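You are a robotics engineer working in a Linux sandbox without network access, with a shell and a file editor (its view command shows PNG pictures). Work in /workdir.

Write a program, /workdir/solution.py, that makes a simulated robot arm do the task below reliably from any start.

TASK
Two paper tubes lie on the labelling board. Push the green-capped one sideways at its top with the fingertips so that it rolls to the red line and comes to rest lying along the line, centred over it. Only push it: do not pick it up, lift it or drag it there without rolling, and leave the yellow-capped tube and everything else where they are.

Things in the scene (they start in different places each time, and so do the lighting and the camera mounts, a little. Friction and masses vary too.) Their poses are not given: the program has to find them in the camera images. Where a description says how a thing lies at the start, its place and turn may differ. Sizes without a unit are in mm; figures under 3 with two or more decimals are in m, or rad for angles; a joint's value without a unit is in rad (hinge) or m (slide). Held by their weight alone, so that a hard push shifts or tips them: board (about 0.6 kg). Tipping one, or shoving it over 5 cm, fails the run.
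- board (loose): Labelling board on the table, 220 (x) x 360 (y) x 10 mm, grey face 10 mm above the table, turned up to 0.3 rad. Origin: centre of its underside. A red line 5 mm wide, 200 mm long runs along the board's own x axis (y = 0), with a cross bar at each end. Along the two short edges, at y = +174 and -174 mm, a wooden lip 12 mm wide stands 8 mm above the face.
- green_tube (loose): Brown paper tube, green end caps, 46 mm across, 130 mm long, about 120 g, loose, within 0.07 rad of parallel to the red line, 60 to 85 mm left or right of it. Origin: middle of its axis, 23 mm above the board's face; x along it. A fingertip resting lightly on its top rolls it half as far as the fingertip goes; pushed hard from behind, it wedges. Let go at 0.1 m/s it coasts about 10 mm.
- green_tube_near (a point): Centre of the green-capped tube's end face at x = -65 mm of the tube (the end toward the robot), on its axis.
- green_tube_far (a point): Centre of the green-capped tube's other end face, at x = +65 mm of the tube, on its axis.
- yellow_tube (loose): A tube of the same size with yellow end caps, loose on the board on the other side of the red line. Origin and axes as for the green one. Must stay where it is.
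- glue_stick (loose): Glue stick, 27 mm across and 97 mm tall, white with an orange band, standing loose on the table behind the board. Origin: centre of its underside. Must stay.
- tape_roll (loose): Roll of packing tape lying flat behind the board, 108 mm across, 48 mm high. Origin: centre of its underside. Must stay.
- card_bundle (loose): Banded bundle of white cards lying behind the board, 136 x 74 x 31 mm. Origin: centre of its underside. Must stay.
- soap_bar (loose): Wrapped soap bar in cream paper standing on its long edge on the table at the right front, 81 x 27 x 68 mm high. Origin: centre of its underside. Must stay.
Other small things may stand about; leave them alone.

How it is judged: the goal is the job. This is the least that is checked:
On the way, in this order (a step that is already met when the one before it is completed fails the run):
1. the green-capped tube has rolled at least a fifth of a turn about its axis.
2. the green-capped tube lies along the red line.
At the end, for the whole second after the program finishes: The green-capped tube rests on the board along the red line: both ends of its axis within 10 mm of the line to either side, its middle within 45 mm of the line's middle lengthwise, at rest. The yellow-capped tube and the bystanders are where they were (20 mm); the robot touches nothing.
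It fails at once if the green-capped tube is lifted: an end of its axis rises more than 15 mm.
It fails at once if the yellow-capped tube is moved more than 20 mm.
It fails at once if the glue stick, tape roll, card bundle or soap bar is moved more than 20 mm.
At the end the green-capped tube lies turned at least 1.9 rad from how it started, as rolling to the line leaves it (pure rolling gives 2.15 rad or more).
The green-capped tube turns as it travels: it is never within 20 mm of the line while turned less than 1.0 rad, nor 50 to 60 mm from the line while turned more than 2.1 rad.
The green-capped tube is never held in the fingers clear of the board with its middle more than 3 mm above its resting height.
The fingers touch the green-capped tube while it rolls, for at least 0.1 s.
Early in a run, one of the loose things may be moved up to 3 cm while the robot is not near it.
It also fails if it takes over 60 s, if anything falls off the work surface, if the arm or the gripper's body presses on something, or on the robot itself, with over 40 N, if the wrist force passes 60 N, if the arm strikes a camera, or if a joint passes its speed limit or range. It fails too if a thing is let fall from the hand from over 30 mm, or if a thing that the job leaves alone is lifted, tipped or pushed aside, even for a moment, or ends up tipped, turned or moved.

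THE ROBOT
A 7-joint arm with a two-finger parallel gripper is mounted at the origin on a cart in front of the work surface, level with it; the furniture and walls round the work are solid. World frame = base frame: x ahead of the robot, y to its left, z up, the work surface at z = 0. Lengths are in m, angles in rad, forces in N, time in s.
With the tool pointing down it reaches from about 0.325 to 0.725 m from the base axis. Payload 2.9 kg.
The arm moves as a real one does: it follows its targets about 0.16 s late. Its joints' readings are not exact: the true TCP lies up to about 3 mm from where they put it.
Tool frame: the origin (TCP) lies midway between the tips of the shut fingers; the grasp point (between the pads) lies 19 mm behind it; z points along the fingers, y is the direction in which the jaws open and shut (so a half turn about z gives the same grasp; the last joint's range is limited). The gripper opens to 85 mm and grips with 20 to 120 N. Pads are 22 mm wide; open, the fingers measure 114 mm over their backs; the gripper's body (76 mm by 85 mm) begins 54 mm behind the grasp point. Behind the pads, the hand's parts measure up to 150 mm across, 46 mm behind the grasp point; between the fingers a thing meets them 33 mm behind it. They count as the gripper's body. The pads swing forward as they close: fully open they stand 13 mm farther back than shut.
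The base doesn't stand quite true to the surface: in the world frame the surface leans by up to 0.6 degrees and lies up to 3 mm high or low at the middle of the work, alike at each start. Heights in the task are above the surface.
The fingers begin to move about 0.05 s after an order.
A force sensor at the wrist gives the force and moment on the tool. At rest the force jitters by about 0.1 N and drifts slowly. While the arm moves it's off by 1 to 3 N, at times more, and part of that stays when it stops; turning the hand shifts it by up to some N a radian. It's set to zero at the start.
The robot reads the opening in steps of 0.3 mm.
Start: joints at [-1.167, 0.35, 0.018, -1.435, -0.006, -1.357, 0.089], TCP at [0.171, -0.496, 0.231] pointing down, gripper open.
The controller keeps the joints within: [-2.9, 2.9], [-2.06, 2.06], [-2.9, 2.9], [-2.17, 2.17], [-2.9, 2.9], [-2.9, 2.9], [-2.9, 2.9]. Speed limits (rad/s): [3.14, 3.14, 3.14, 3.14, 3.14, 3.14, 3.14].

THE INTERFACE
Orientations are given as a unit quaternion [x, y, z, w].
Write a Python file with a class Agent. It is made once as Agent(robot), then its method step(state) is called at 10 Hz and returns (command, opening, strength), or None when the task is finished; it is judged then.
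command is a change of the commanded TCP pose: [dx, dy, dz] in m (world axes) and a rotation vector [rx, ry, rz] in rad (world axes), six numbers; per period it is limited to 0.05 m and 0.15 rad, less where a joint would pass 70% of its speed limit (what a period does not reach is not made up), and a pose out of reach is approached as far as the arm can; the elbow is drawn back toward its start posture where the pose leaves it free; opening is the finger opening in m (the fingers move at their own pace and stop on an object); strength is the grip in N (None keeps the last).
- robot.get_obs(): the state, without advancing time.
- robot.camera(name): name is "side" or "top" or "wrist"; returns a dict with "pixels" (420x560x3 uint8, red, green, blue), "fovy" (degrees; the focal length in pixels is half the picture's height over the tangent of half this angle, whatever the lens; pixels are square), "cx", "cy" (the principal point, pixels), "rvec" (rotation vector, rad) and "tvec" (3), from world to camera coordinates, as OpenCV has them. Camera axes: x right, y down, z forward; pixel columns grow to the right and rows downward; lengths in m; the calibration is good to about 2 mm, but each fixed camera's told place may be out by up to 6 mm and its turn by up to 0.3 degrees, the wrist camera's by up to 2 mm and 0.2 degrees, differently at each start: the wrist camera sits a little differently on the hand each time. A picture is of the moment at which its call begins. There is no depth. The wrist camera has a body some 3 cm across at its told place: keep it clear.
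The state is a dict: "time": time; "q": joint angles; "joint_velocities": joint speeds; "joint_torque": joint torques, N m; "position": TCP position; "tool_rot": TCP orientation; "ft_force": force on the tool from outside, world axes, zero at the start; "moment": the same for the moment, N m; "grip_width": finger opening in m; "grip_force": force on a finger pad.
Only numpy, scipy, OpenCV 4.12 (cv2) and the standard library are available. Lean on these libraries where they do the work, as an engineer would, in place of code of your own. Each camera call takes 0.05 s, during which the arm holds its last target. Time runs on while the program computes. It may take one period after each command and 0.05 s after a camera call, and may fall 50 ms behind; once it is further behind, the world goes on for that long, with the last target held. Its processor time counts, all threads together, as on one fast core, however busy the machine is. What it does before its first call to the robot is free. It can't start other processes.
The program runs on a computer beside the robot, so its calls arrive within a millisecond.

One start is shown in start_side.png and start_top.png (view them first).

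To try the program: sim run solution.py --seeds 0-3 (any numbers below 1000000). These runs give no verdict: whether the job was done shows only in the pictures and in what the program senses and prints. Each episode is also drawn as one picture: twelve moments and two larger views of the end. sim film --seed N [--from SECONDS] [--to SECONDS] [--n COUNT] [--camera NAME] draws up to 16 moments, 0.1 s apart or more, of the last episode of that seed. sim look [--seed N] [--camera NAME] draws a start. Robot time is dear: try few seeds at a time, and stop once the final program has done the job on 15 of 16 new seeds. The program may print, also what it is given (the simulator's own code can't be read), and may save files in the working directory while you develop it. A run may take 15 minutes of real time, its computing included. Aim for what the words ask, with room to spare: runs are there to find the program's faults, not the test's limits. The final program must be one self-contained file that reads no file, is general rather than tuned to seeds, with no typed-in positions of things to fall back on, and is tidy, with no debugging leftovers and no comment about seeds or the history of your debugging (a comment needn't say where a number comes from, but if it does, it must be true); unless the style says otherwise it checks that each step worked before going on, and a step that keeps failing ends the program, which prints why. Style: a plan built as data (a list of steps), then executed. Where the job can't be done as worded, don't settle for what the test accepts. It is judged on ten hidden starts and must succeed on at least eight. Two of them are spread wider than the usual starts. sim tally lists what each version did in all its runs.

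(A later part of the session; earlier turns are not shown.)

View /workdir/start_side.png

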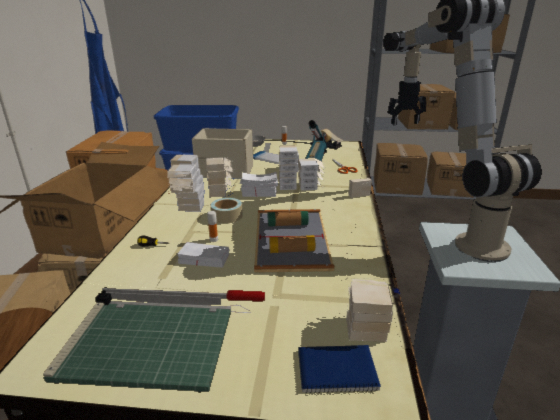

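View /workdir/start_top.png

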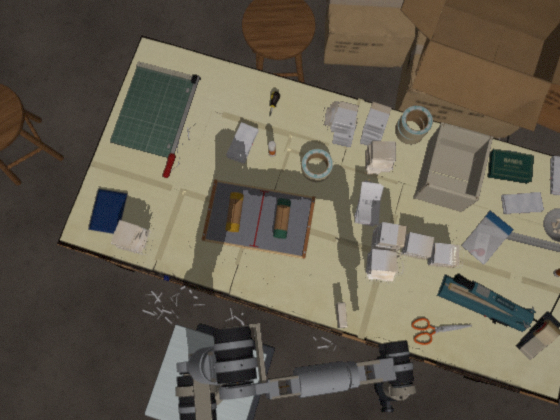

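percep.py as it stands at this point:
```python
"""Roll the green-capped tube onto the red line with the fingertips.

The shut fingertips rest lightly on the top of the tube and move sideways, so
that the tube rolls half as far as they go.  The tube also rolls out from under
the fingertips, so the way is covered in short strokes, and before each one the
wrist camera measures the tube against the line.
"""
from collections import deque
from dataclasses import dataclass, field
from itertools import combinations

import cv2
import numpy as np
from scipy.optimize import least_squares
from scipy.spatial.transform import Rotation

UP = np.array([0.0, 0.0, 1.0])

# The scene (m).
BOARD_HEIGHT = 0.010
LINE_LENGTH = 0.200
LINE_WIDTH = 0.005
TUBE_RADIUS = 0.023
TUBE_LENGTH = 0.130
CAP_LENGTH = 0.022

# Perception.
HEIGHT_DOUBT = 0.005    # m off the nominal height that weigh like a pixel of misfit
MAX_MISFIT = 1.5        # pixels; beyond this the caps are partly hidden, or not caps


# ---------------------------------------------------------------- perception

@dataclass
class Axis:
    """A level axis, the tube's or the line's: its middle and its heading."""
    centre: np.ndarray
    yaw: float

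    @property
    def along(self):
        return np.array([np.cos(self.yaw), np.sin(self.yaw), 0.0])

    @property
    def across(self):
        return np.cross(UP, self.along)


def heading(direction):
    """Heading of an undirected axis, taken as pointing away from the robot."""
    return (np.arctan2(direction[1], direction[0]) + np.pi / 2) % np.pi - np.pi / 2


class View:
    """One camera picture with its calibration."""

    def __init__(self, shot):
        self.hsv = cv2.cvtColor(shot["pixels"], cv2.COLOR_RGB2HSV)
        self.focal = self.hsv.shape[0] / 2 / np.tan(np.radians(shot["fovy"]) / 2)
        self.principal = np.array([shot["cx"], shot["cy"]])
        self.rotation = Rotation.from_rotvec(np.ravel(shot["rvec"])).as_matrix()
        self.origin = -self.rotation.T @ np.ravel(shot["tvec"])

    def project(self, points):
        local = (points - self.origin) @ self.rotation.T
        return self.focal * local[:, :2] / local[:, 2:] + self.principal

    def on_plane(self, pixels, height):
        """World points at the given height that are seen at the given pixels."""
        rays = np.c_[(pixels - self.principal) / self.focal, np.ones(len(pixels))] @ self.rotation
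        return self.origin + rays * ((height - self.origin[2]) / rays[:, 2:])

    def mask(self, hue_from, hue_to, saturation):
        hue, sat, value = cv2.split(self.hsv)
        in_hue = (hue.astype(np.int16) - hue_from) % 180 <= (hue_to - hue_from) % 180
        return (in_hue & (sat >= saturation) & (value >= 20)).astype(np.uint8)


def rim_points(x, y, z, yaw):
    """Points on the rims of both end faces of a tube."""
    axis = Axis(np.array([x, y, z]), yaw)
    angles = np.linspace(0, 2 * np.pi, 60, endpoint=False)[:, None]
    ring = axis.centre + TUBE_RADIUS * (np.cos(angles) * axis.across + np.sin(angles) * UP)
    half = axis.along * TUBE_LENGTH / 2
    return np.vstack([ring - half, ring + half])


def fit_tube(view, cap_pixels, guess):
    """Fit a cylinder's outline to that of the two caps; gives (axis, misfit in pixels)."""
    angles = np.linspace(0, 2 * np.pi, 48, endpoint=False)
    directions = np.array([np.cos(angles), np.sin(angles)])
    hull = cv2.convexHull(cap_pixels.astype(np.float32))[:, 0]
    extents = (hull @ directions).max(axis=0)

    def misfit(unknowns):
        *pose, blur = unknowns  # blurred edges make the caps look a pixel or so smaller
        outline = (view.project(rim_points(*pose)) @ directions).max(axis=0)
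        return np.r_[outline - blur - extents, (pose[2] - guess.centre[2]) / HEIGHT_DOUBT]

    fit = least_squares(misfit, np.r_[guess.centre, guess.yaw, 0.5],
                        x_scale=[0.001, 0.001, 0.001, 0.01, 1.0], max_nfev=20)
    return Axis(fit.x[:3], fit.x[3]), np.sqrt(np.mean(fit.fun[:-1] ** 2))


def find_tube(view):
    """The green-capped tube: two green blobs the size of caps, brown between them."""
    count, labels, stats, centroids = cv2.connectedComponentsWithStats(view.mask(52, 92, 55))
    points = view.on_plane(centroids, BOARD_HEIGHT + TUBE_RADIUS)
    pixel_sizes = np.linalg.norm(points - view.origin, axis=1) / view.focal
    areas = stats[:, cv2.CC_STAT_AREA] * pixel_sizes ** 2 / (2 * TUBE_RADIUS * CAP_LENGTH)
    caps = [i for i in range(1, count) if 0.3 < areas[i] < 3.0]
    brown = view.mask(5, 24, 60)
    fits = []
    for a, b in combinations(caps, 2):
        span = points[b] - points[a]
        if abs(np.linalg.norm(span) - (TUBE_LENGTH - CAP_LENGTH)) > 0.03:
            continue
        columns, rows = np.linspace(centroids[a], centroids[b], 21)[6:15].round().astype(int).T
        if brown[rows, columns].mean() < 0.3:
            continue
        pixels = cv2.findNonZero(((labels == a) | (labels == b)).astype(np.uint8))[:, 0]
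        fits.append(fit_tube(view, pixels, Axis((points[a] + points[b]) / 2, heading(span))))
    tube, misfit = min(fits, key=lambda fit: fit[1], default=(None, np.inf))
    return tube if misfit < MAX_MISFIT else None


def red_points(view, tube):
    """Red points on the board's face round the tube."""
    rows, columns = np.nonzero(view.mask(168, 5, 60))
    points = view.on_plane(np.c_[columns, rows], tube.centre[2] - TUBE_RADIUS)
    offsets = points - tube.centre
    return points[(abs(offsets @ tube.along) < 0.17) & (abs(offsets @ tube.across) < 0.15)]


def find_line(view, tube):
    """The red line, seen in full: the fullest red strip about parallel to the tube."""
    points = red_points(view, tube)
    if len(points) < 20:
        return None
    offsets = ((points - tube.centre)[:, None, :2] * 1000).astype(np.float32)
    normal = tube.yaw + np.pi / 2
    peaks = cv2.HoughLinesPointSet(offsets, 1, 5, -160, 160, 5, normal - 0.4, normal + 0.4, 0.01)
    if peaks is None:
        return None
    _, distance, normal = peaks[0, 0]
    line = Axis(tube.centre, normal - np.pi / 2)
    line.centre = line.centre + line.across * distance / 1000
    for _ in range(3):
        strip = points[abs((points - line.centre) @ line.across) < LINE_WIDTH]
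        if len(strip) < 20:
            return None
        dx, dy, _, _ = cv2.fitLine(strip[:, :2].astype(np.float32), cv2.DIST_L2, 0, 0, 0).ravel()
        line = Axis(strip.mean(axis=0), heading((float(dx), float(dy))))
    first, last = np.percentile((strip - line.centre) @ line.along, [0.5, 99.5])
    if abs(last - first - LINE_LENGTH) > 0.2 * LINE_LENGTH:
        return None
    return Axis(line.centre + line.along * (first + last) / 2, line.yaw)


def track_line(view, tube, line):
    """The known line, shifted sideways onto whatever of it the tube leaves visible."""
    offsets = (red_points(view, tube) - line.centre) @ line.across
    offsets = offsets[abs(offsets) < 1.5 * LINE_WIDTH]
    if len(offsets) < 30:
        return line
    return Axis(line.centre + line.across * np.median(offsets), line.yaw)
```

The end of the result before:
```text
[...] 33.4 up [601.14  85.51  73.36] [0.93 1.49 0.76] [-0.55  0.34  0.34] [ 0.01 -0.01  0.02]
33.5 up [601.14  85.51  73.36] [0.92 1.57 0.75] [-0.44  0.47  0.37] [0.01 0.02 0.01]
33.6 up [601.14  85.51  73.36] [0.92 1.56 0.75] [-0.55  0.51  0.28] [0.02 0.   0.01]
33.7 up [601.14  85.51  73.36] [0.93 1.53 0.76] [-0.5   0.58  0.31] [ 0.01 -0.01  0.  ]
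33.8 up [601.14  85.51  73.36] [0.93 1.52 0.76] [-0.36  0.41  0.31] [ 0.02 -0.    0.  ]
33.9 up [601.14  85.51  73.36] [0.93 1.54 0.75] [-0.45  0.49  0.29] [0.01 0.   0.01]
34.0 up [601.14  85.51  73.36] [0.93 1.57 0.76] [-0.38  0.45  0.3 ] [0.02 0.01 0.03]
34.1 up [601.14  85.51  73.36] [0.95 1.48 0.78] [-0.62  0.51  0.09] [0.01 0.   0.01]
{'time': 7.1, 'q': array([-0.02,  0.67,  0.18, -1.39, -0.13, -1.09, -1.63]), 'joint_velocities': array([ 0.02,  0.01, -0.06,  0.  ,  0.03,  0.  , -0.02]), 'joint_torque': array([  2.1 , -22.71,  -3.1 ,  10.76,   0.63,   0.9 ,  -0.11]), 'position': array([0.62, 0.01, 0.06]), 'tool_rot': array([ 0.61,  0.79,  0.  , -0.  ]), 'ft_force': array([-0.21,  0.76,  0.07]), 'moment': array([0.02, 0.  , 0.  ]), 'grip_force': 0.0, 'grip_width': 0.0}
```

```bash
cd /workdir; cat > motion.py <<'E'


# -------------------------------------------------------------------- motion

class StepFailed(Exception):
    """A step did not have the effect it should; the message says why."""


def ease(periods):
    """Shares of a move per period, smooth enough not to set the arm swaying."""
    phase = np.linspace(0, 1, periods + 1)
    return np.diff(phase - np.sin(2 * np.pi * phase) / (2 * np.pi))


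class Arm:
    """Motion primitives: generators that yield one command per period."""

    def __init__(self):
        self.state = None
        self.position = None    # the commanded pose
        self.rotation = None
        self.tare = 0.0

    @property
    def load(self):
        """Upward force on the fingertips."""
        return self.state["ft_force"][2] - self.tare

    def take_bearings(self):
        """Adopt the present readings; the arm must be at rest and touch nothing."""
        self.position = np.array(self.state["position"])
        self.rotation = Rotation.from_quat(self.state["tool_rot"])

    def shift(self, offset, turn=(0.0, 0.0, 0.0)):
        self.position = self.position + offset
        self.rotation = Rotation.from_rotvec(turn) * self.rotation
        return np.r_[offset, turn]

    def wait(self, seconds):
        for _ in range(round(seconds / PERIOD)):
            yield np.zeros(6)

    def glide(self, position, rotation=None, min_seconds=1.2):
        offset = position - self.position
        turn = np.zeros(3) if rotation is None else (rotation * self.rotation.inv()).as_rotvec()
        seconds = max(np.linalg.norm(offset) / TRAVEL_SPEED, np.linalg.norm(turn) / TURN_SPEED,
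                      min_seconds)
        for share in ease(round(seconds / PERIOD)):
            yield self.shift(offset * share, turn * share)

    def touch_down(self, lowest):
        """Creep down until the fingertips feel something; gives whether they did."""
        self.tare = self.state["ft_force"][2]
        while self.position[2] > lowest:
            yield self.shift(-UP * CREEP_SPEED * PERIOD)
            if self.load > TOUCH_FORCE:
                return True
        return False

    def stroke(self, offset):
        """Move sideways while keeping a light load on the fingertips."""
        periods = round(max(np.linalg.norm(offset) / STROKE_SPEED, 1.0) / PERIOD)
        for share in np.r_[0.0, 0.0, ease(periods), 0.0]:
            if self.load > MAX_FORCE:
                raise StepFailed(f"the fingertips pressed with {self.load:.0f} N")
            rise = np.clip(FORCE_GAIN * (self.load - PRESS_FORCE), -0.0004, 0.001)
            yield self.shift(offset * share + UP * rise)

    def lift_off(self):
        """Unload the fingertips slowly, so that the arm does not spring and flick the tube."""
        for rise in (0.0003, 0.0004, 0.0005, 0.0008, 0.0015, 0.0015):
            yield self.shift(UP * rise)


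# --------------------------------------------------------------------- skills

class Skills:
    """The steps a plan is made of.  Each raises StepFailed unless it worked."""

    def __init__(self, robot):
        self.robot = robot
        self.arm = Arm()
        self.tube = None
        self.line = None
        self.side = None            # +1 if the tube starts left of the line, else -1
        self.touch_height = None    # commanded height at which the fingertips last met the tube

    @property
    def offset(self):
        """How far the tube's middle lies to the left of the line."""
        return (self.tube.centre - self.line.centre) @ self.line.across

    def hand_rotation(self):
        """Fingers down, side by side along the tube; the camera on the line's side."""
        forward = -self.side * self.tube.across
        return Rotation.from_matrix(np.c_[forward, np.cross(-UP, forward), -UP])

    def over_tube(self, sideways, height):
        """The point at a height over the tube's middle, shifted to its left."""
        return np.r_[(self.tube.centre + sideways * self.tube.across)[:2], height]

    def look(self, camera, whole_line=False):
        """Update the tube and the line from a picture, trying a few."""
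        for _ in range(3):
            view = View(self.robot.camera(camera))
            tube = find_tube(view)
            line = tube and (find_line(view, tube) if whole_line
                             else track_line(view, tube, self.line))
            if line:
                self.tube, self.line = tube, line
                return
            yield from self.arm.wait(PERIOD)
        missing = "red line" if tube else "green-capped tube"
        raise StepFailed(f"the {camera} camera does not show the {missing}")

    def survey(self):
        """Find the tube and the line roughly, with a fixed camera."""
        self.arm.take_bearings()
        try:
            yield from self.look("top", whole_line=True)
        except StepFailed:
            yield from self.look("side", whole_line=True)
        self.side = np.sign(self.offset)

    def approach(self):
        """Bring the hand over the tube, passing above the clutter on the table."""
        arm = self.arm
        yield from arm.glide(np.r_[arm.position[:2], TRAVEL_HEIGHT], min_seconds=0.5)
        yield from arm.glide(self.over_tube(0.0, TRAVEL_HEIGHT), self.hand_rotation())
        yield from arm.wait(0.2)
        if np.linalg.norm(arm.state["position"] - arm.position) > 0.03:
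            arm.take_bearings()
            raise StepFailed("the hand did not get over the tube")

    def inspect(self):
        """Measure the tube and the line from close by."""
        arm = self.arm
        yield from arm.glide(self.over_tube(self.side * 0.01, INSPECT_HEIGHT))
        yield from arm.wait(0.6)
        arm.take_bearings()
        yield from self.look("wrist", whole_line=True)

    def roll(self, goal, tolerance):
        """One stroke that should leave the tube's middle at `goal` left of the line."""
        if abs(self.offset - goal) <= tolerance:
            return
        arm = self.arm
        travel = np.clip(goal - self.offset, -MAX_ROLL, MAX_ROLL)
        if self.touch_height is None:
            height, doubt = self.tube.centre[2] + TUBE_RADIUS, 0.005
        else:
            height, doubt = self.touch_height, 0.002
        # The tube falls behind the fingertips by as much as it travels: start behind its top.
        start = self.over_tube(-travel / 2, height + doubt)
        near = np.linalg.norm(start - arm.position) < 0.008
        yield from arm.glide(start, self.hand_rotation(), min_seconds=0.5 if near else 1.2)
        yield from arm.wait(0.2)
        try:
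            if not (yield from arm.touch_down(height - doubt - 0.003)):
                raise StepFailed("the fingertips did not meet the tube")
            self.touch_height = arm.position[2]
            yield from arm.stroke(2 * travel * self.tube.across)
            self.tube.centre = self.tube.centre + travel * self.tube.across
        finally:
            yield from arm.lift_off()
            ahead = np.clip(-self.offset, -MAX_ROLL, MAX_ROLL)
            yield from arm.glide(self.over_tube(-ahead / 2, height + HOVER))
            yield from self.look("wrist")
        if abs(self.offset - goal) > tolerance:
            raise StepFailed(f"the tube stopped {abs(self.offset - goal) * 1000:.1f} mm off its mark")

    def withdraw(self):
        """Raise the hand clear of the tube."""
        yield from self.arm.glide(np.r_[self.arm.position[:2], INSPECT_HEIGHT])
        yield from self.arm.wait(0.4)

    def confirm(self):
        """Check that the tube lies still, along the line."""
        yield from self.look("wrist")
        before = self.offset
        yield from self.arm.wait(0.5)
        yield from self.look("wrist")
        if abs(self.offset - before) > 0.001:
            raise StepFailed("the tube is still moving")
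        skew = TUBE_LENGTH / 2 * np.sin(self.tube.yaw - self.line.yaw)
        lengthwise = (self.tube.centre - self.line.centre) @ self.line.along
        report = (f"its ends lie {(self.offset - skew) * 1000:+.1f} and "
                  f"{(self.offset + skew) * 1000:+.1f} mm beside the line, "
                  f"its middle {lengthwise * 1000:+.0f} mm along it")
        if abs(self.offset) + abs(skew) > END_TOLERANCE or abs(lengthwise) > LENGTHWISE_TOLERANCE:
            raise StepFailed(f"the tube is off the line: {report}")
        print(f"The tube is on the line: {report}.")


# ----------------------------------------------------------------------- plan

@dataclass
class Step:
    name: str
    skill: str
    args: dict = field(default_factory=dict)
    tries: int = 2


def finding_plan():
    return [
        Step("find the tube and the line", "survey"),
        Step("move over the tube", "approach"),
        Step("measure from close by", "inspect"),
    ]


def rolling_plan(offset):
    """Equal strokes from `offset` beside the line onto it, then the finish."""
    count = int(np.ceil(abs(offset) / PLANNED_ROLL))
    marks = np.linspace(offset, 0.0, count + 1)[1:-1]
    return [
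        *(Step(f"roll to {abs(mark) * 1000:.0f} mm from the line", "roll",
               {"goal": mark, "tolerance": 0.007}, tries=3) for mark in marks),
        Step("roll onto the line", "roll", {"goal": 0.0, "tolerance": CENTRING}, tries=4),
        Step("raise the hand", "withdraw"),
        Step("check the result", "confirm"),
    ]


class Agent:
    def __init__(self, robot):
        self.skills = Skills(robot)
        self.commands = self.run()

    def step(self, state):
        self.skills.arm.state = state
        command = next(self.commands, None)
        return None if command is None else (command, 0.0, GRIP_FORCE)

    def run(self):
        try:
            yield from self.execute(finding_plan())
            yield from self.execute(rolling_plan(self.skills.offset))
        except StepFailed as failure:
            print(f"Stopped: {failure}.")

    def execute(self, plan):
        for step in plan:
            for attempt in range(1, step.tries + 1):
                try:
                    yield from getattr(self.skills, step.skill)(**step.args)
                    break
                except StepFailed as failure:
                    if attempt == step.tries:
                        raise StepFailed(f"could not {step.name}: {failure}") from failure
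                    print(f"Trying again to {step.name}: {failure}.")
E
python3 - <<'E'
s=open('percep.py').read().replace("from collections import deque\n","")
s=s.replace("or not caps\n","""or not caps

# Motion (m, s, rad, N).
PERIOD = 0.1
TRAVEL_HEIGHT = 0.27
INSPECT_HEIGHT = 0.11
HOVER = 0.007           # fingertips over the tube between strokes
TRAVEL_SPEED = 0.25     # mean speeds; the peaks are twice as high
TURN_SPEED = 0.7
STROKE_SPEED = 0.018
CREEP_SPEED = 0.003
GRIP_FORCE = 20.0
TOUCH_FORCE = 0.9
PRESS_FORCE = 3.5
MAX_FORCE = 25.0
FORCE_GAIN = 0.00005    # m of rise per period for each N too much

# Rolling (m).
PLANNED_ROLL = 0.022    # the tube's travel per stroke: the width of a fingertip
MAX_ROLL = 0.025
CENTRING = 0.0012
END_TOLERANCE = 0.010
LENGTHWISE_TOLERANCE = 0.045
""")
open('solution.py','w').write(s+open('motion.py').read())
E
cat > devtail.py <<'E'

import pickle,os,time as _t
np.set_printoptions(precision=3,suppress=True,linewidth=200)
_A=Agent
class Agent(_A):
    def __init__(s,robot):
        super().__init__(robot); s.tr=[]; s.shots=[]; s.fn='d/run_%d.pkl'%int(_t.time()*1000)
        sk=s.skills; ol=sk.look; arm=sk.arm; s.tag=''
        class Rb:
            def camera(_,n):
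                c=robot.camera(n); s.shots.append((n,arm.state,c)); return c
        sk.robot=Rb()
        def look(*a,**k):
            yield from ol(*a,**k)
            print('  t %.1f off %.1f along %.1f yaw %.3f z %.1f'%(arm.state['time'],sk.offset*1e3,(sk.tube.centre-sk.line.centre)@sk.line.along*1e3,sk.tube.yaw-sk.line.yaw,sk.tube.centre[2]*1e3), sk.tube.centre[:2] if a[0]=='top' else '')
        sk.look=look
        for nm in ('stroke','touch_down','lift_off','glide'):
            def wrap(f,nm):
                def g(*a,**k):
                    s.tag=nm; i=len(s.tr); r=yield from f(*a,**k); s.tag=''
                    if nm=='stroke':
                        F=np.array([x[5] for x in s.tr[i:]]); print('      stroke F min %.1f mean %.1f max %.1f  touch z-vis %.1f'%(F.min(),F.mean(),F.max(),1e3*(s.tr[i][3][2]-sk.tube.centre[2]-TUBE_RADIUS)))
                    return r
                return g
            setattr(arm,nm,wrap(getattr(arm,nm),nm))
    def step(s,st):
        r=super().step(st); arm=s.skills.arm
        s.tr.append((st['time'],s.tag,arm.position.copy(),st['position'],st['ft_force'],arm.load,st['moment'],st['q']))
        if r is None: pickle.dump((s.shots,s.tr),open(s.fn,'wb'))
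        return r
E
cat > tr.py <<'E'
import pickle,numpy as np,glob,sys
np.set_printoptions(precision=2,suppress=True,linewidth=200)
L,T=pickle.load(open(sorted(glob.glob('d/run_*'))[int(sys.argv[1])],'rb'))
for t,tag,p,q,f,l,m,_ in T:
    if float(sys.argv[2])<t<float(sys.argv[3]): print(round(t,2),tag,p*1e3,(q-p)*1e3,f,round(l,1))
E
cat solution.py devtail.py > dev.py; sim run dev.py --seeds 1; sim run dev.py --seeds 6; python3 tr.py -2 8 20
```

```text
seed 1: ran (37.4 s)
  peaks (forces smoothed over 0.04 s; joint_speed as a share of its limit): {'wrist_N': 16.64, 'joint_speed': 0.21}
  printed:
      t 0.0 off -83.8 along 0.8 yaw -0.015 z 32.9 [0.61  0.028]
      t 7.0 off -84.4 along 1.5 yaw -0.016 z 30.3 
          stroke F min -0.4 mean 6.4 max 15.0  touch z-vis -1.1
      t 15.6 off -63.3 along 3.4 yaw -0.016 z 29.7 
          stroke F min 0.2 mean 8.2 max 15.8  touch z-vis -0.6
      t 22.1 off -42.2 along 3.4 yaw -0.017 z 30.5 
          stroke F min -0.3 mean 8.3 max 15.1  touch z-vis -1.4
      t 27.9 off -21.3 along 3.4 yaw -0.017 z 30.5 
          stroke F min -0.1 mean 7.9 max 15.5  touch z-vis -1.5
      t 33.9 off -0.4 along 3.1 yaw -0.014 z 30.0 
      t 35.5 off -0.4 along 3.1 yaw -0.014 z 31.2 
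      t 36.0 off -0.4 along 3.1 yaw -0.014 z 31.6 
    The tube is on the line: its ends lie +0.5 and -1.4 mm beside the line, its middle +3 mm along it.
seed 1 drawn, picture: /workdir/pics/film_3_1.png
1 run
seed 6: ran (40.5 s)
  peaks (forces smoothed over 0.04 s; joint_speed as a share of its limit): {'wrist_N': 19.02, 'joint_speed': 0.48}
  printed:
      t 0.0 off 76.2 along 20.4 yaw -0.022 z 33.0 [0.543 0.063]
    Trying again to measure from close by: the wrist camera does not show the red line.
      t 7.5 off 75.6 along 1.2 yaw -0.020 z 30.6 
          stroke F min 1.4 mean 6.6 max 15.1  touch z-vis -1.6
      t 15.6 off 57.5 along 1.1 yaw -0.019 z 30.6 
          stroke F min -0.0 mean 7.2 max 19.0  touch z-vis -1.5
      t 21.3 off 37.8 along 1.0 yaw -0.019 z 30.4 
          stroke F min 0.0 mean 7.4 max 16.3  touch z-vis -1.4
      t 26.9 off 19.2 along 0.8 yaw -0.018 z 30.6 
          stroke F min -0.7 mean 7.6 max 18.4  touch z-vis -1.5
      t 32.5 off -1.3 along 0.8 yaw -0.019 z 30.8 
    Trying again to roll onto the line: the tube stopped 1.3 mm off its mark.
          stroke F min 2.2 mean 5.2 max 5.8  touch z-vis -1.5
      t 37.0 off -0.7 along -1.9 yaw -0.020 z 30.8 
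      t 38.6 off -0.8 along -1.8 yaw -0.019 z 30.9 
      t 39.1 off -0.9 along -1.9 yaw -0.020 z 31.3 
    The tube is on the line: its ends lie +0.4 and -2.2 mm beside the line, its middle -2 mm along it.
seed 6 drawn, picture: /workdir/pics/film_4_6.png
1 run
8.1 glide [618.42   9.07  58.32] [ 1.48 -1.22  5.96] [-0.47  0.63  0.16] 0.2
8.2  [618.42   9.07  58.32] [ 1.83 -0.89  3.38] [-0.03  1.11 -0.16] -0.2
8.3  [618.42   9.07  58.32] [ 1.79 -0.77  2.18] [-0.39  0.79  0.26] 0.3
8.4 touch_down [618.42   9.07  58.02] [ 1.54 -0.67  1.88] [-0.13  0.64  0.22] 0.0
8.5 touch_down [618.42   9.07  57.72] [ 1.23 -0.64  1.76] [-0.14  0.69  0.15] -0.1
8.6 touch_down [618.42   9.07  57.42] [ 0.95 -0.61  1.62] [-0.42  0.88  0.04] -0.2
8.7 touch_down [618.42   9.07  57.12] [ 0.69 -0.66  1.45] [-0.37  0.67  0.09] -0.1
8.8 touch_down [618.42   9.07  56.82] [ 0.46 -0.71  1.28] [-0.34  0.72  0.03] -0.2
8.9 touch_down [618.42   9.07  56.52] [ 0.27 -0.68  1.13] [-0.4   0.68  0.21] -0.0
9.0 touch_down [618.42   9.07  56.22] [ 0.52 -0.68  1.37] [-0.39  0.65  0.12] -0.1
9.1 touch_down [618.42   9.07  55.92] [ 1.23 -0.68  1.78] [-0.29  0.59  0.07] -0.2
9.2 touch_down [618.42   9.07  55.62] [ 1.5  -0.65  2.  ] [-0.18  0.63  0.19] -0.0
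9.3 touch_down [618.42   9.07  55.32] [ 1.64 -0.68  2.07] [-0.19  0.75  0.18] -0.0
9.4 touch_down [618.42   9.07  55.02] [ 1.73 -0.64  2.14] [-0.3   0.71  0.01] -0.2
9.5 touch_down [618.42   9.07  54.72] [ 1.81 -0.64  2.2 ] [-0.21  0.68  0.05] -0.2
9.6 touch_down [618.42   9.07  54.42] [ 1.84 -0.66  2.23] [-0.17  0.77  0.24] 0.0
9.7 touch_down [618.42   9.07  54.12] [ 1.86 -0.65  2.25] [-0.15  0.7   0.3 ] 0.1
9.8 touch_down [618.42   9.07  53.82] [ 1.89 -0.66  2.25] [-0.37  0.61  0.44] 0.2
9.9 touch_down [618.42   9.07  53.52] [ 1.9  -0.67  2.27] [-0.39  0.63  0.19] -0.0
10.0 touch_down [618.42   9.07  53.22] [ 1.88 -0.65  2.26] [-0.31  0.69  0.05] -0.2
10.1 touch_down [618.42   9.07  52.92] [ 1.91 -0.65  2.27] [-0.28  0.67  0.07] -0.2
10.2 touch_down [618.42   9.07  52.62] [ 1.88 -0.65  2.27] [-0.12  0.59  0.32] 0.1
10.3 touch_down [618.42   9.07  52.32] [ 1.88 -0.6   2.25] [-0.09  0.52  0.13] -0.1
10.4 touch_down [618.42   9.07  52.02] [ 1.91 -0.62  2.27] [-0.12  0.66  0.12] -0.1
10.5 touch_down [618.42   9.07  51.72] [ 1.89 -0.67  2.26] [-0.09  0.65  0.23] 0.0
10.6 touch_down [618.42   9.07  51.42] [ 1.89 -0.63  2.24] [0.06 0.65 0.13] -0.1
10.7 touch_down [618.42   9.07  51.12] [ 1.89 -0.66  2.27] [-0.11  0.63  0.23] 0.0
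10.8 touch_down [618.42   9.07  50.82] [ 1.9  -0.65  2.28] [-0.17  0.67  0.14] -0.1
10.9 touch_down [618.42   9.07  50.52] [ 1.88 -0.66  2.24] [0.07 0.68 0.27] 0.1
11.0 touch_down [618.42   9.07  50.22] [ 1.9  -0.66  2.28] [0.01 0.52 0.11] -0.1
11.1 touch_down [618.42   9.07  49.92] [ 1.96 -0.74  2.41] [-0.15  0.59  1.03] 0.8
11.2 stroke [618.42   9.07  49.83] [ 1.96 -0.89  2.4 ] [-0.07  0.49  1.97] 1.7
11.3 stroke [618.42   9.07  49.79] [ 2.   -0.96  2.37] [-0.19  0.37  2.91] 2.7
11.4 stroke [618.41   9.09  49.8 ] [ 1.99 -1.11  2.28] [-0.06  0.24  3.99] 3.8
11.5 stroke [618.37   9.24  49.85] [ 2.03 -1.19  2.16] [-0.09  0.13  4.79] 4.6
11.6 stroke [618.27   9.65  49.94] [ 2.14 -1.63  2.08] [-0.08  0.09  5.5 ] 5.3
11.7 stroke [618.09  10.4   50.02] [ 2.32 -2.35  2.02] [-0.11 -0.1   5.28] 5.1
11.8 stroke [617.79  11.59  50.11] [ 2.51 -3.2   1.93] [-0.15 -0.02  5.38] 5.2
11.9 stroke [617.38  13.25  50.22] [ 2.79 -4.31  1.87] [-0.2   0.    5.92] 5.7
12.0 stroke [616.85  15.4   50.35] [ 3.13 -5.57  1.78] [-0.64 -0.6   6.4 ] 6.2
12.1 stroke [616.21  17.99  50.53] [ 3.58 -7.1   1.64] [-2.02 -0.61  7.39] 7.2
12.2 stroke [615.47  20.99  50.78] [ 4.16 -8.6   1.45] [-2.86 -0.63  8.63] 8.4
12.3 stroke [614.65  24.29  51.09] [ 4.85 -9.63  1.22] [-3.34 -0.75 10.02] 9.8
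12.4 stroke [613.79  27.78  51.47] [  5.6  -10.29   0.91] [-3.64 -0.93 11.2 ] 11.0
12.5 stroke [612.91  31.34  52.04] [  6.   -10.71   0.32] [-4.82 -0.45 15.21] 15.0
12.6 stroke [612.05  34.83  52.52] [  5.99 -11.14  -0.14] [-3.61 -0.12 13.19] 13.0
12.7 stroke [611.23  38.13  52.94] [  5.78 -10.54  -0.57] [-3.79 -0.27 12.27] 12.1
12.8 stroke [610.49  41.13  53.26] [ 5.51 -9.67 -0.87] [-3.3  -0.25 10.04] 9.8
12.9 stroke [609.85  43.73  53.5 ] [ 5.19 -8.7  -1.1 ] [-2.21  0.1   8.62] 8.4
13.0 stroke [609.32  45.87  53.71] [ 4.87 -7.59 -1.31] [-2.54 -0.58  7.85] 7.6
13.1 stroke [608.91  47.53  53.86] [ 4.5  -6.3  -1.47] [-2.51  0.32  6.7 ] 6.5
13.2 stroke [608.61  48.72  53.99] [ 4.13 -5.01 -1.58] [-2.4   0.04  6.22] 6.0
13.3 stroke [608.43  49.48  54.07] [ 3.82 -3.72 -1.64] [-1.81  0.57  5.5 ] 5.3
13.4 stroke [608.33  49.88  54.14] [ 3.52 -2.56 -1.72] [-1.82  0.14  4.97] 4.8
13.5 stroke [608.29  50.03  54.04] [ 3.13 -1.41 -1.56] [-0.53  0.72  1.85] 1.6
13.6 stroke [608.28  50.05  53.85] [ 2.46 -0.54 -1.02] [-0.2   0.56 -0.09] -0.3
13.7 stroke [608.28  50.05  53.66] [ 2.13 -0.5   0.19] [-0.15  0.63 -0.23] -0.4
13.8 lift_off [608.28  50.05  53.96] [ 1.97 -0.61  0.58] [ 0.03  0.65 -0.18] -0.4
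13.9 lift_off [608.28  50.05  54.36] [ 2.03 -0.57  0.49] [ 0.02  0.86 -0.24] -0.5
14.0 lift_off [608.28  50.05  54.86] [ 2.07 -0.63  0.37] [-0.06  0.76 -0.19] -0.4
14.1 lift_off [608.28  50.05  55.66] [ 2.14 -0.65 -0.09] [-0.25  0.9  -0.11] -0.3
14.2 lift_off [608.28  50.05  57.16] [ 2.19 -0.58 -1.22] [ 0.    0.84 -0.04] -0.3
14.3 lift_off [608.28  50.05  58.66] [ 2.19 -0.58 -2.23] [ 0.09  0.81 -0.12] -0.3
14.4 glide [608.3   49.97  58.66] [ 1.24 -0.65 -1.45] [-0.32  0.75  0.01] -0.2
14.5 glide [608.44  49.41  58.7 ] [ 0.36 -0.2  -0.63] [-0.45  0.97 -0.39] -0.6
14.6 glide [608.79  48.02  58.81] [-0.43  1.04 -0.38] [-0.11  0.88 -0.21] -0.4
14.7 glide [609.36  45.68  58.98] [-0.38  3.32  0.17] [ 0.09  0.77 -0.03] -0.2
14.8 glide [610.15  42.51  59.22] [-0.4   6.44  0.58] [-0.11  0.81 -0.1 ] -0.3
14.9 glide [611.05  38.86  59.49] [-0.52  9.4   1.07] [-0.21  0.85 -0.08] -0.3
15.0 glide [611.95  35.22  59.76] [-0.45 11.17  1.69] [0.01 0.44 0.21] -0.0
15.1 glide [612.73  32.05  59.99] [-0.15 11.46  2.39] [-0.38  0.19  0.21] -0.0
15.2 glide [613.31  29.71  60.16] [0.41 9.84 3.21] [-0.22  0.51 -0.52] -0.7
15.3 glide [613.66  28.32  60.27] [1.2  6.42 4.06] [-0.43  1.06 -0.37] -0.6
15.4 glide [613.8   27.76  60.31] [1.85 2.08 3.99] [0.15 0.69 0.23] 0.0
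15.5 glide [613.82  27.67  60.32] [ 2.07 -2.83  3.1 ] [ 0.22  0.49 -0.26] -0.5
15.6 glide [613.82  27.68  60.28] [ 2.05 -3.24  2.47] [-0.34  0.82 -0.29] -0.5
15.75 glide [613.85  27.73  60.07] [ 1.94 -2.39  2.11] [-0.45  0.74 -0.26] -0.5
15.85 glide [613.92  27.86  59.55] [ 1.83 -2.66  2.38] [-0.36  0.73 -0.02] -0.2
15.95 glide [614.04  28.08  58.67] [ 1.69 -3.07  3.01] [-0.42  0.59 -0.07] -0.3
16.05 glide [614.21  28.38  57.48] [ 1.39 -2.82  3.8 ] [-0.57  0.6  -0.1 ] -0.3
16.15 glide [614.4   28.72  56.12] [ 0.98 -2.29  4.5 ] [-0.29  0.48  0.04] -0.2
16.25 glide [614.58  29.06  54.75] [ 0.88 -1.9   4.97] [-0.36  0.69 -0.05] -0.3
16.35 glide [614.75  29.35  53.56] [ 1.35 -1.51  5.02] [-0.41  0.48  0.03] -0.2
16.45 glide [614.87  29.57  52.68] [ 1.81 -1.14  4.72] [-0.16  0.62  0.02] -0.2
16.55 glide [614.94  29.7   52.16] [ 2.23 -0.81  4.17] [-0.41  0.7  -0.05] -0.3
16.65 glide [614.97  29.75  51.95] [ 2.55 -0.55  3.48] [-0.29  0.71  0.15] -0.1
16.75 glide [614.97  29.76  51.92] [ 2.8  -0.33  2.9 ] [-0.51  0.71  0.33] 0.1
16.85  [614.97  29.76  51.92] [ 2.96 -0.21  2.56] [-0.37  0.64  0.09] -0.1
16.95  [614.97  29.76  51.92] [ 3.03 -0.13  2.38] [-0.47  0.53  0.18] -0.0
17.05 touch_down [614.97  29.76  51.62] [ 3.05 -0.04  2.61] [-0.12  0.56  0.39] 0.0
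17.15 touch_down [614.97  29.76  51.32] [ 2.47 -0.09  2.48] [-0.28  0.8   0.05] -0.3
17.25 touch_down [614.97  29.76  51.02] [ 2.15 -0.1   2.57] [-0.34  0.78  0.01] -0.4
17.35 touch_down [614.97  29.76  50.72] [ 2.09 -0.1   2.3 ] [-0.27  0.67 -0.37] -0.8
17.45 touch_down [614.97  29.76  50.42] [ 1.96 -0.52  2.23] [-0.24  0.73  0.15] -0.2
17.55 touch_down [614.97  29.76  50.12] [ 1.93 -0.59  2.2 ] [-0.18  0.74 -0.09] -0.5
17.65 touch_down [614.97  29.76  49.82] [ 1.98 -0.72  2.38] [-0.38  0.56  0.79] 0.4
17.75 stroke [614.97  29.76  49.72] [ 2.   -0.85  2.35] [-0.28  0.52  1.94] 1.5
17.85 stroke [614.97  29.76  49.68] [ 2.06 -0.97  2.28] [-0.4   0.51  3.13] 2.7
17.95 stroke [614.97  29.78  49.69] [ 2.13 -1.17  2.24] [-0.75  0.34  4.13] 3.7
18.05 stroke [614.93  29.94  49.75] [ 2.19 -1.41  2.11] [-0.78  0.24  5.04] 4.6
18.15 stroke [614.83  30.34  49.83] [ 2.29 -1.64  2.02] [-0.86 -0.07  5.6 ] 5.2
18.25 stroke [614.64  31.09  49.94] [ 2.46 -2.26  1.91] [-0.81 -0.33  6.02] 5.6
18.35 stroke [614.35  32.28  50.07] [ 2.66 -3.21  1.76] [-0.9  -0.35  6.51] 6.1
18.45 stroke [613.94  33.93  50.25] [ 3.   -4.43  1.62] [-1.43 -0.4   7.52] 7.1
18.55 stroke [613.41  36.07  50.53] [ 3.32 -5.82  1.31] [-1.61 -0.68  9.32] 8.9
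18.65 stroke [612.77  38.65  50.9 ] [ 3.73 -7.39  0.94] [-1.97 -0.82 11.45] 11.1
18.75 stroke [612.03  41.64  51.29] [  4.43 -10.32   0.6 ] [-1.35 -0.94 11.64] 11.3
18.85 stroke [611.22  44.93  51.83] [  4.89 -12.21   0.11] [-1.12 -0.8  14.63] 14.2
18.95 stroke [610.35  48.4   52.44] [  5.4  -14.67  -0.48] [-0.53 -0.97 16.23] 15.8
19.05 stroke [609.48  51.95  52.97] [  5.76 -16.41  -0.8 ] [-0.01 -0.57 14.34] 13.9
19.15 stroke [608.61  55.43  53.49] [  5.54 -15.61  -1.21] [-1.82 -0.74 14.36] 14.0
19.25 stroke [607.8   58.72  54.08] [  4.94 -13.32  -1.82] [-3.66 -0.54 15.61] 15.2
19.35 stroke [607.06  61.7   54.56] [  4.44 -11.59  -2.32] [-4.09 -0.37 13.66] 13.3
19.45 stroke [606.42  64.29  55.01] [ 3.85 -9.49 -2.79] [-3.36 -0.84 12.89] 12.5
19.55 stroke [605.89  66.42  55.33] [ 3.42 -7.94 -3.08] [-2.67 -0.05 10.28] 9.9
19.65 stroke [605.48  68.08  55.59] [ 3.04 -6.75 -3.3 ] [-2.34  0.06  8.91] 8.5
19.75 stroke [605.19  69.26  55.76] [ 2.65 -5.48 -3.48] [-1.8  -0.15  7.49] 7.1
19.85 stroke [605.    70.02  55.89] [ 2.3  -4.24 -3.58] [-1.28  0.15  6.36] 6.0
19.95 stroke [604.9   70.42  55.98] [ 2.01 -3.11 -3.68] [-0.95  0.4   5.74] 5.3
```

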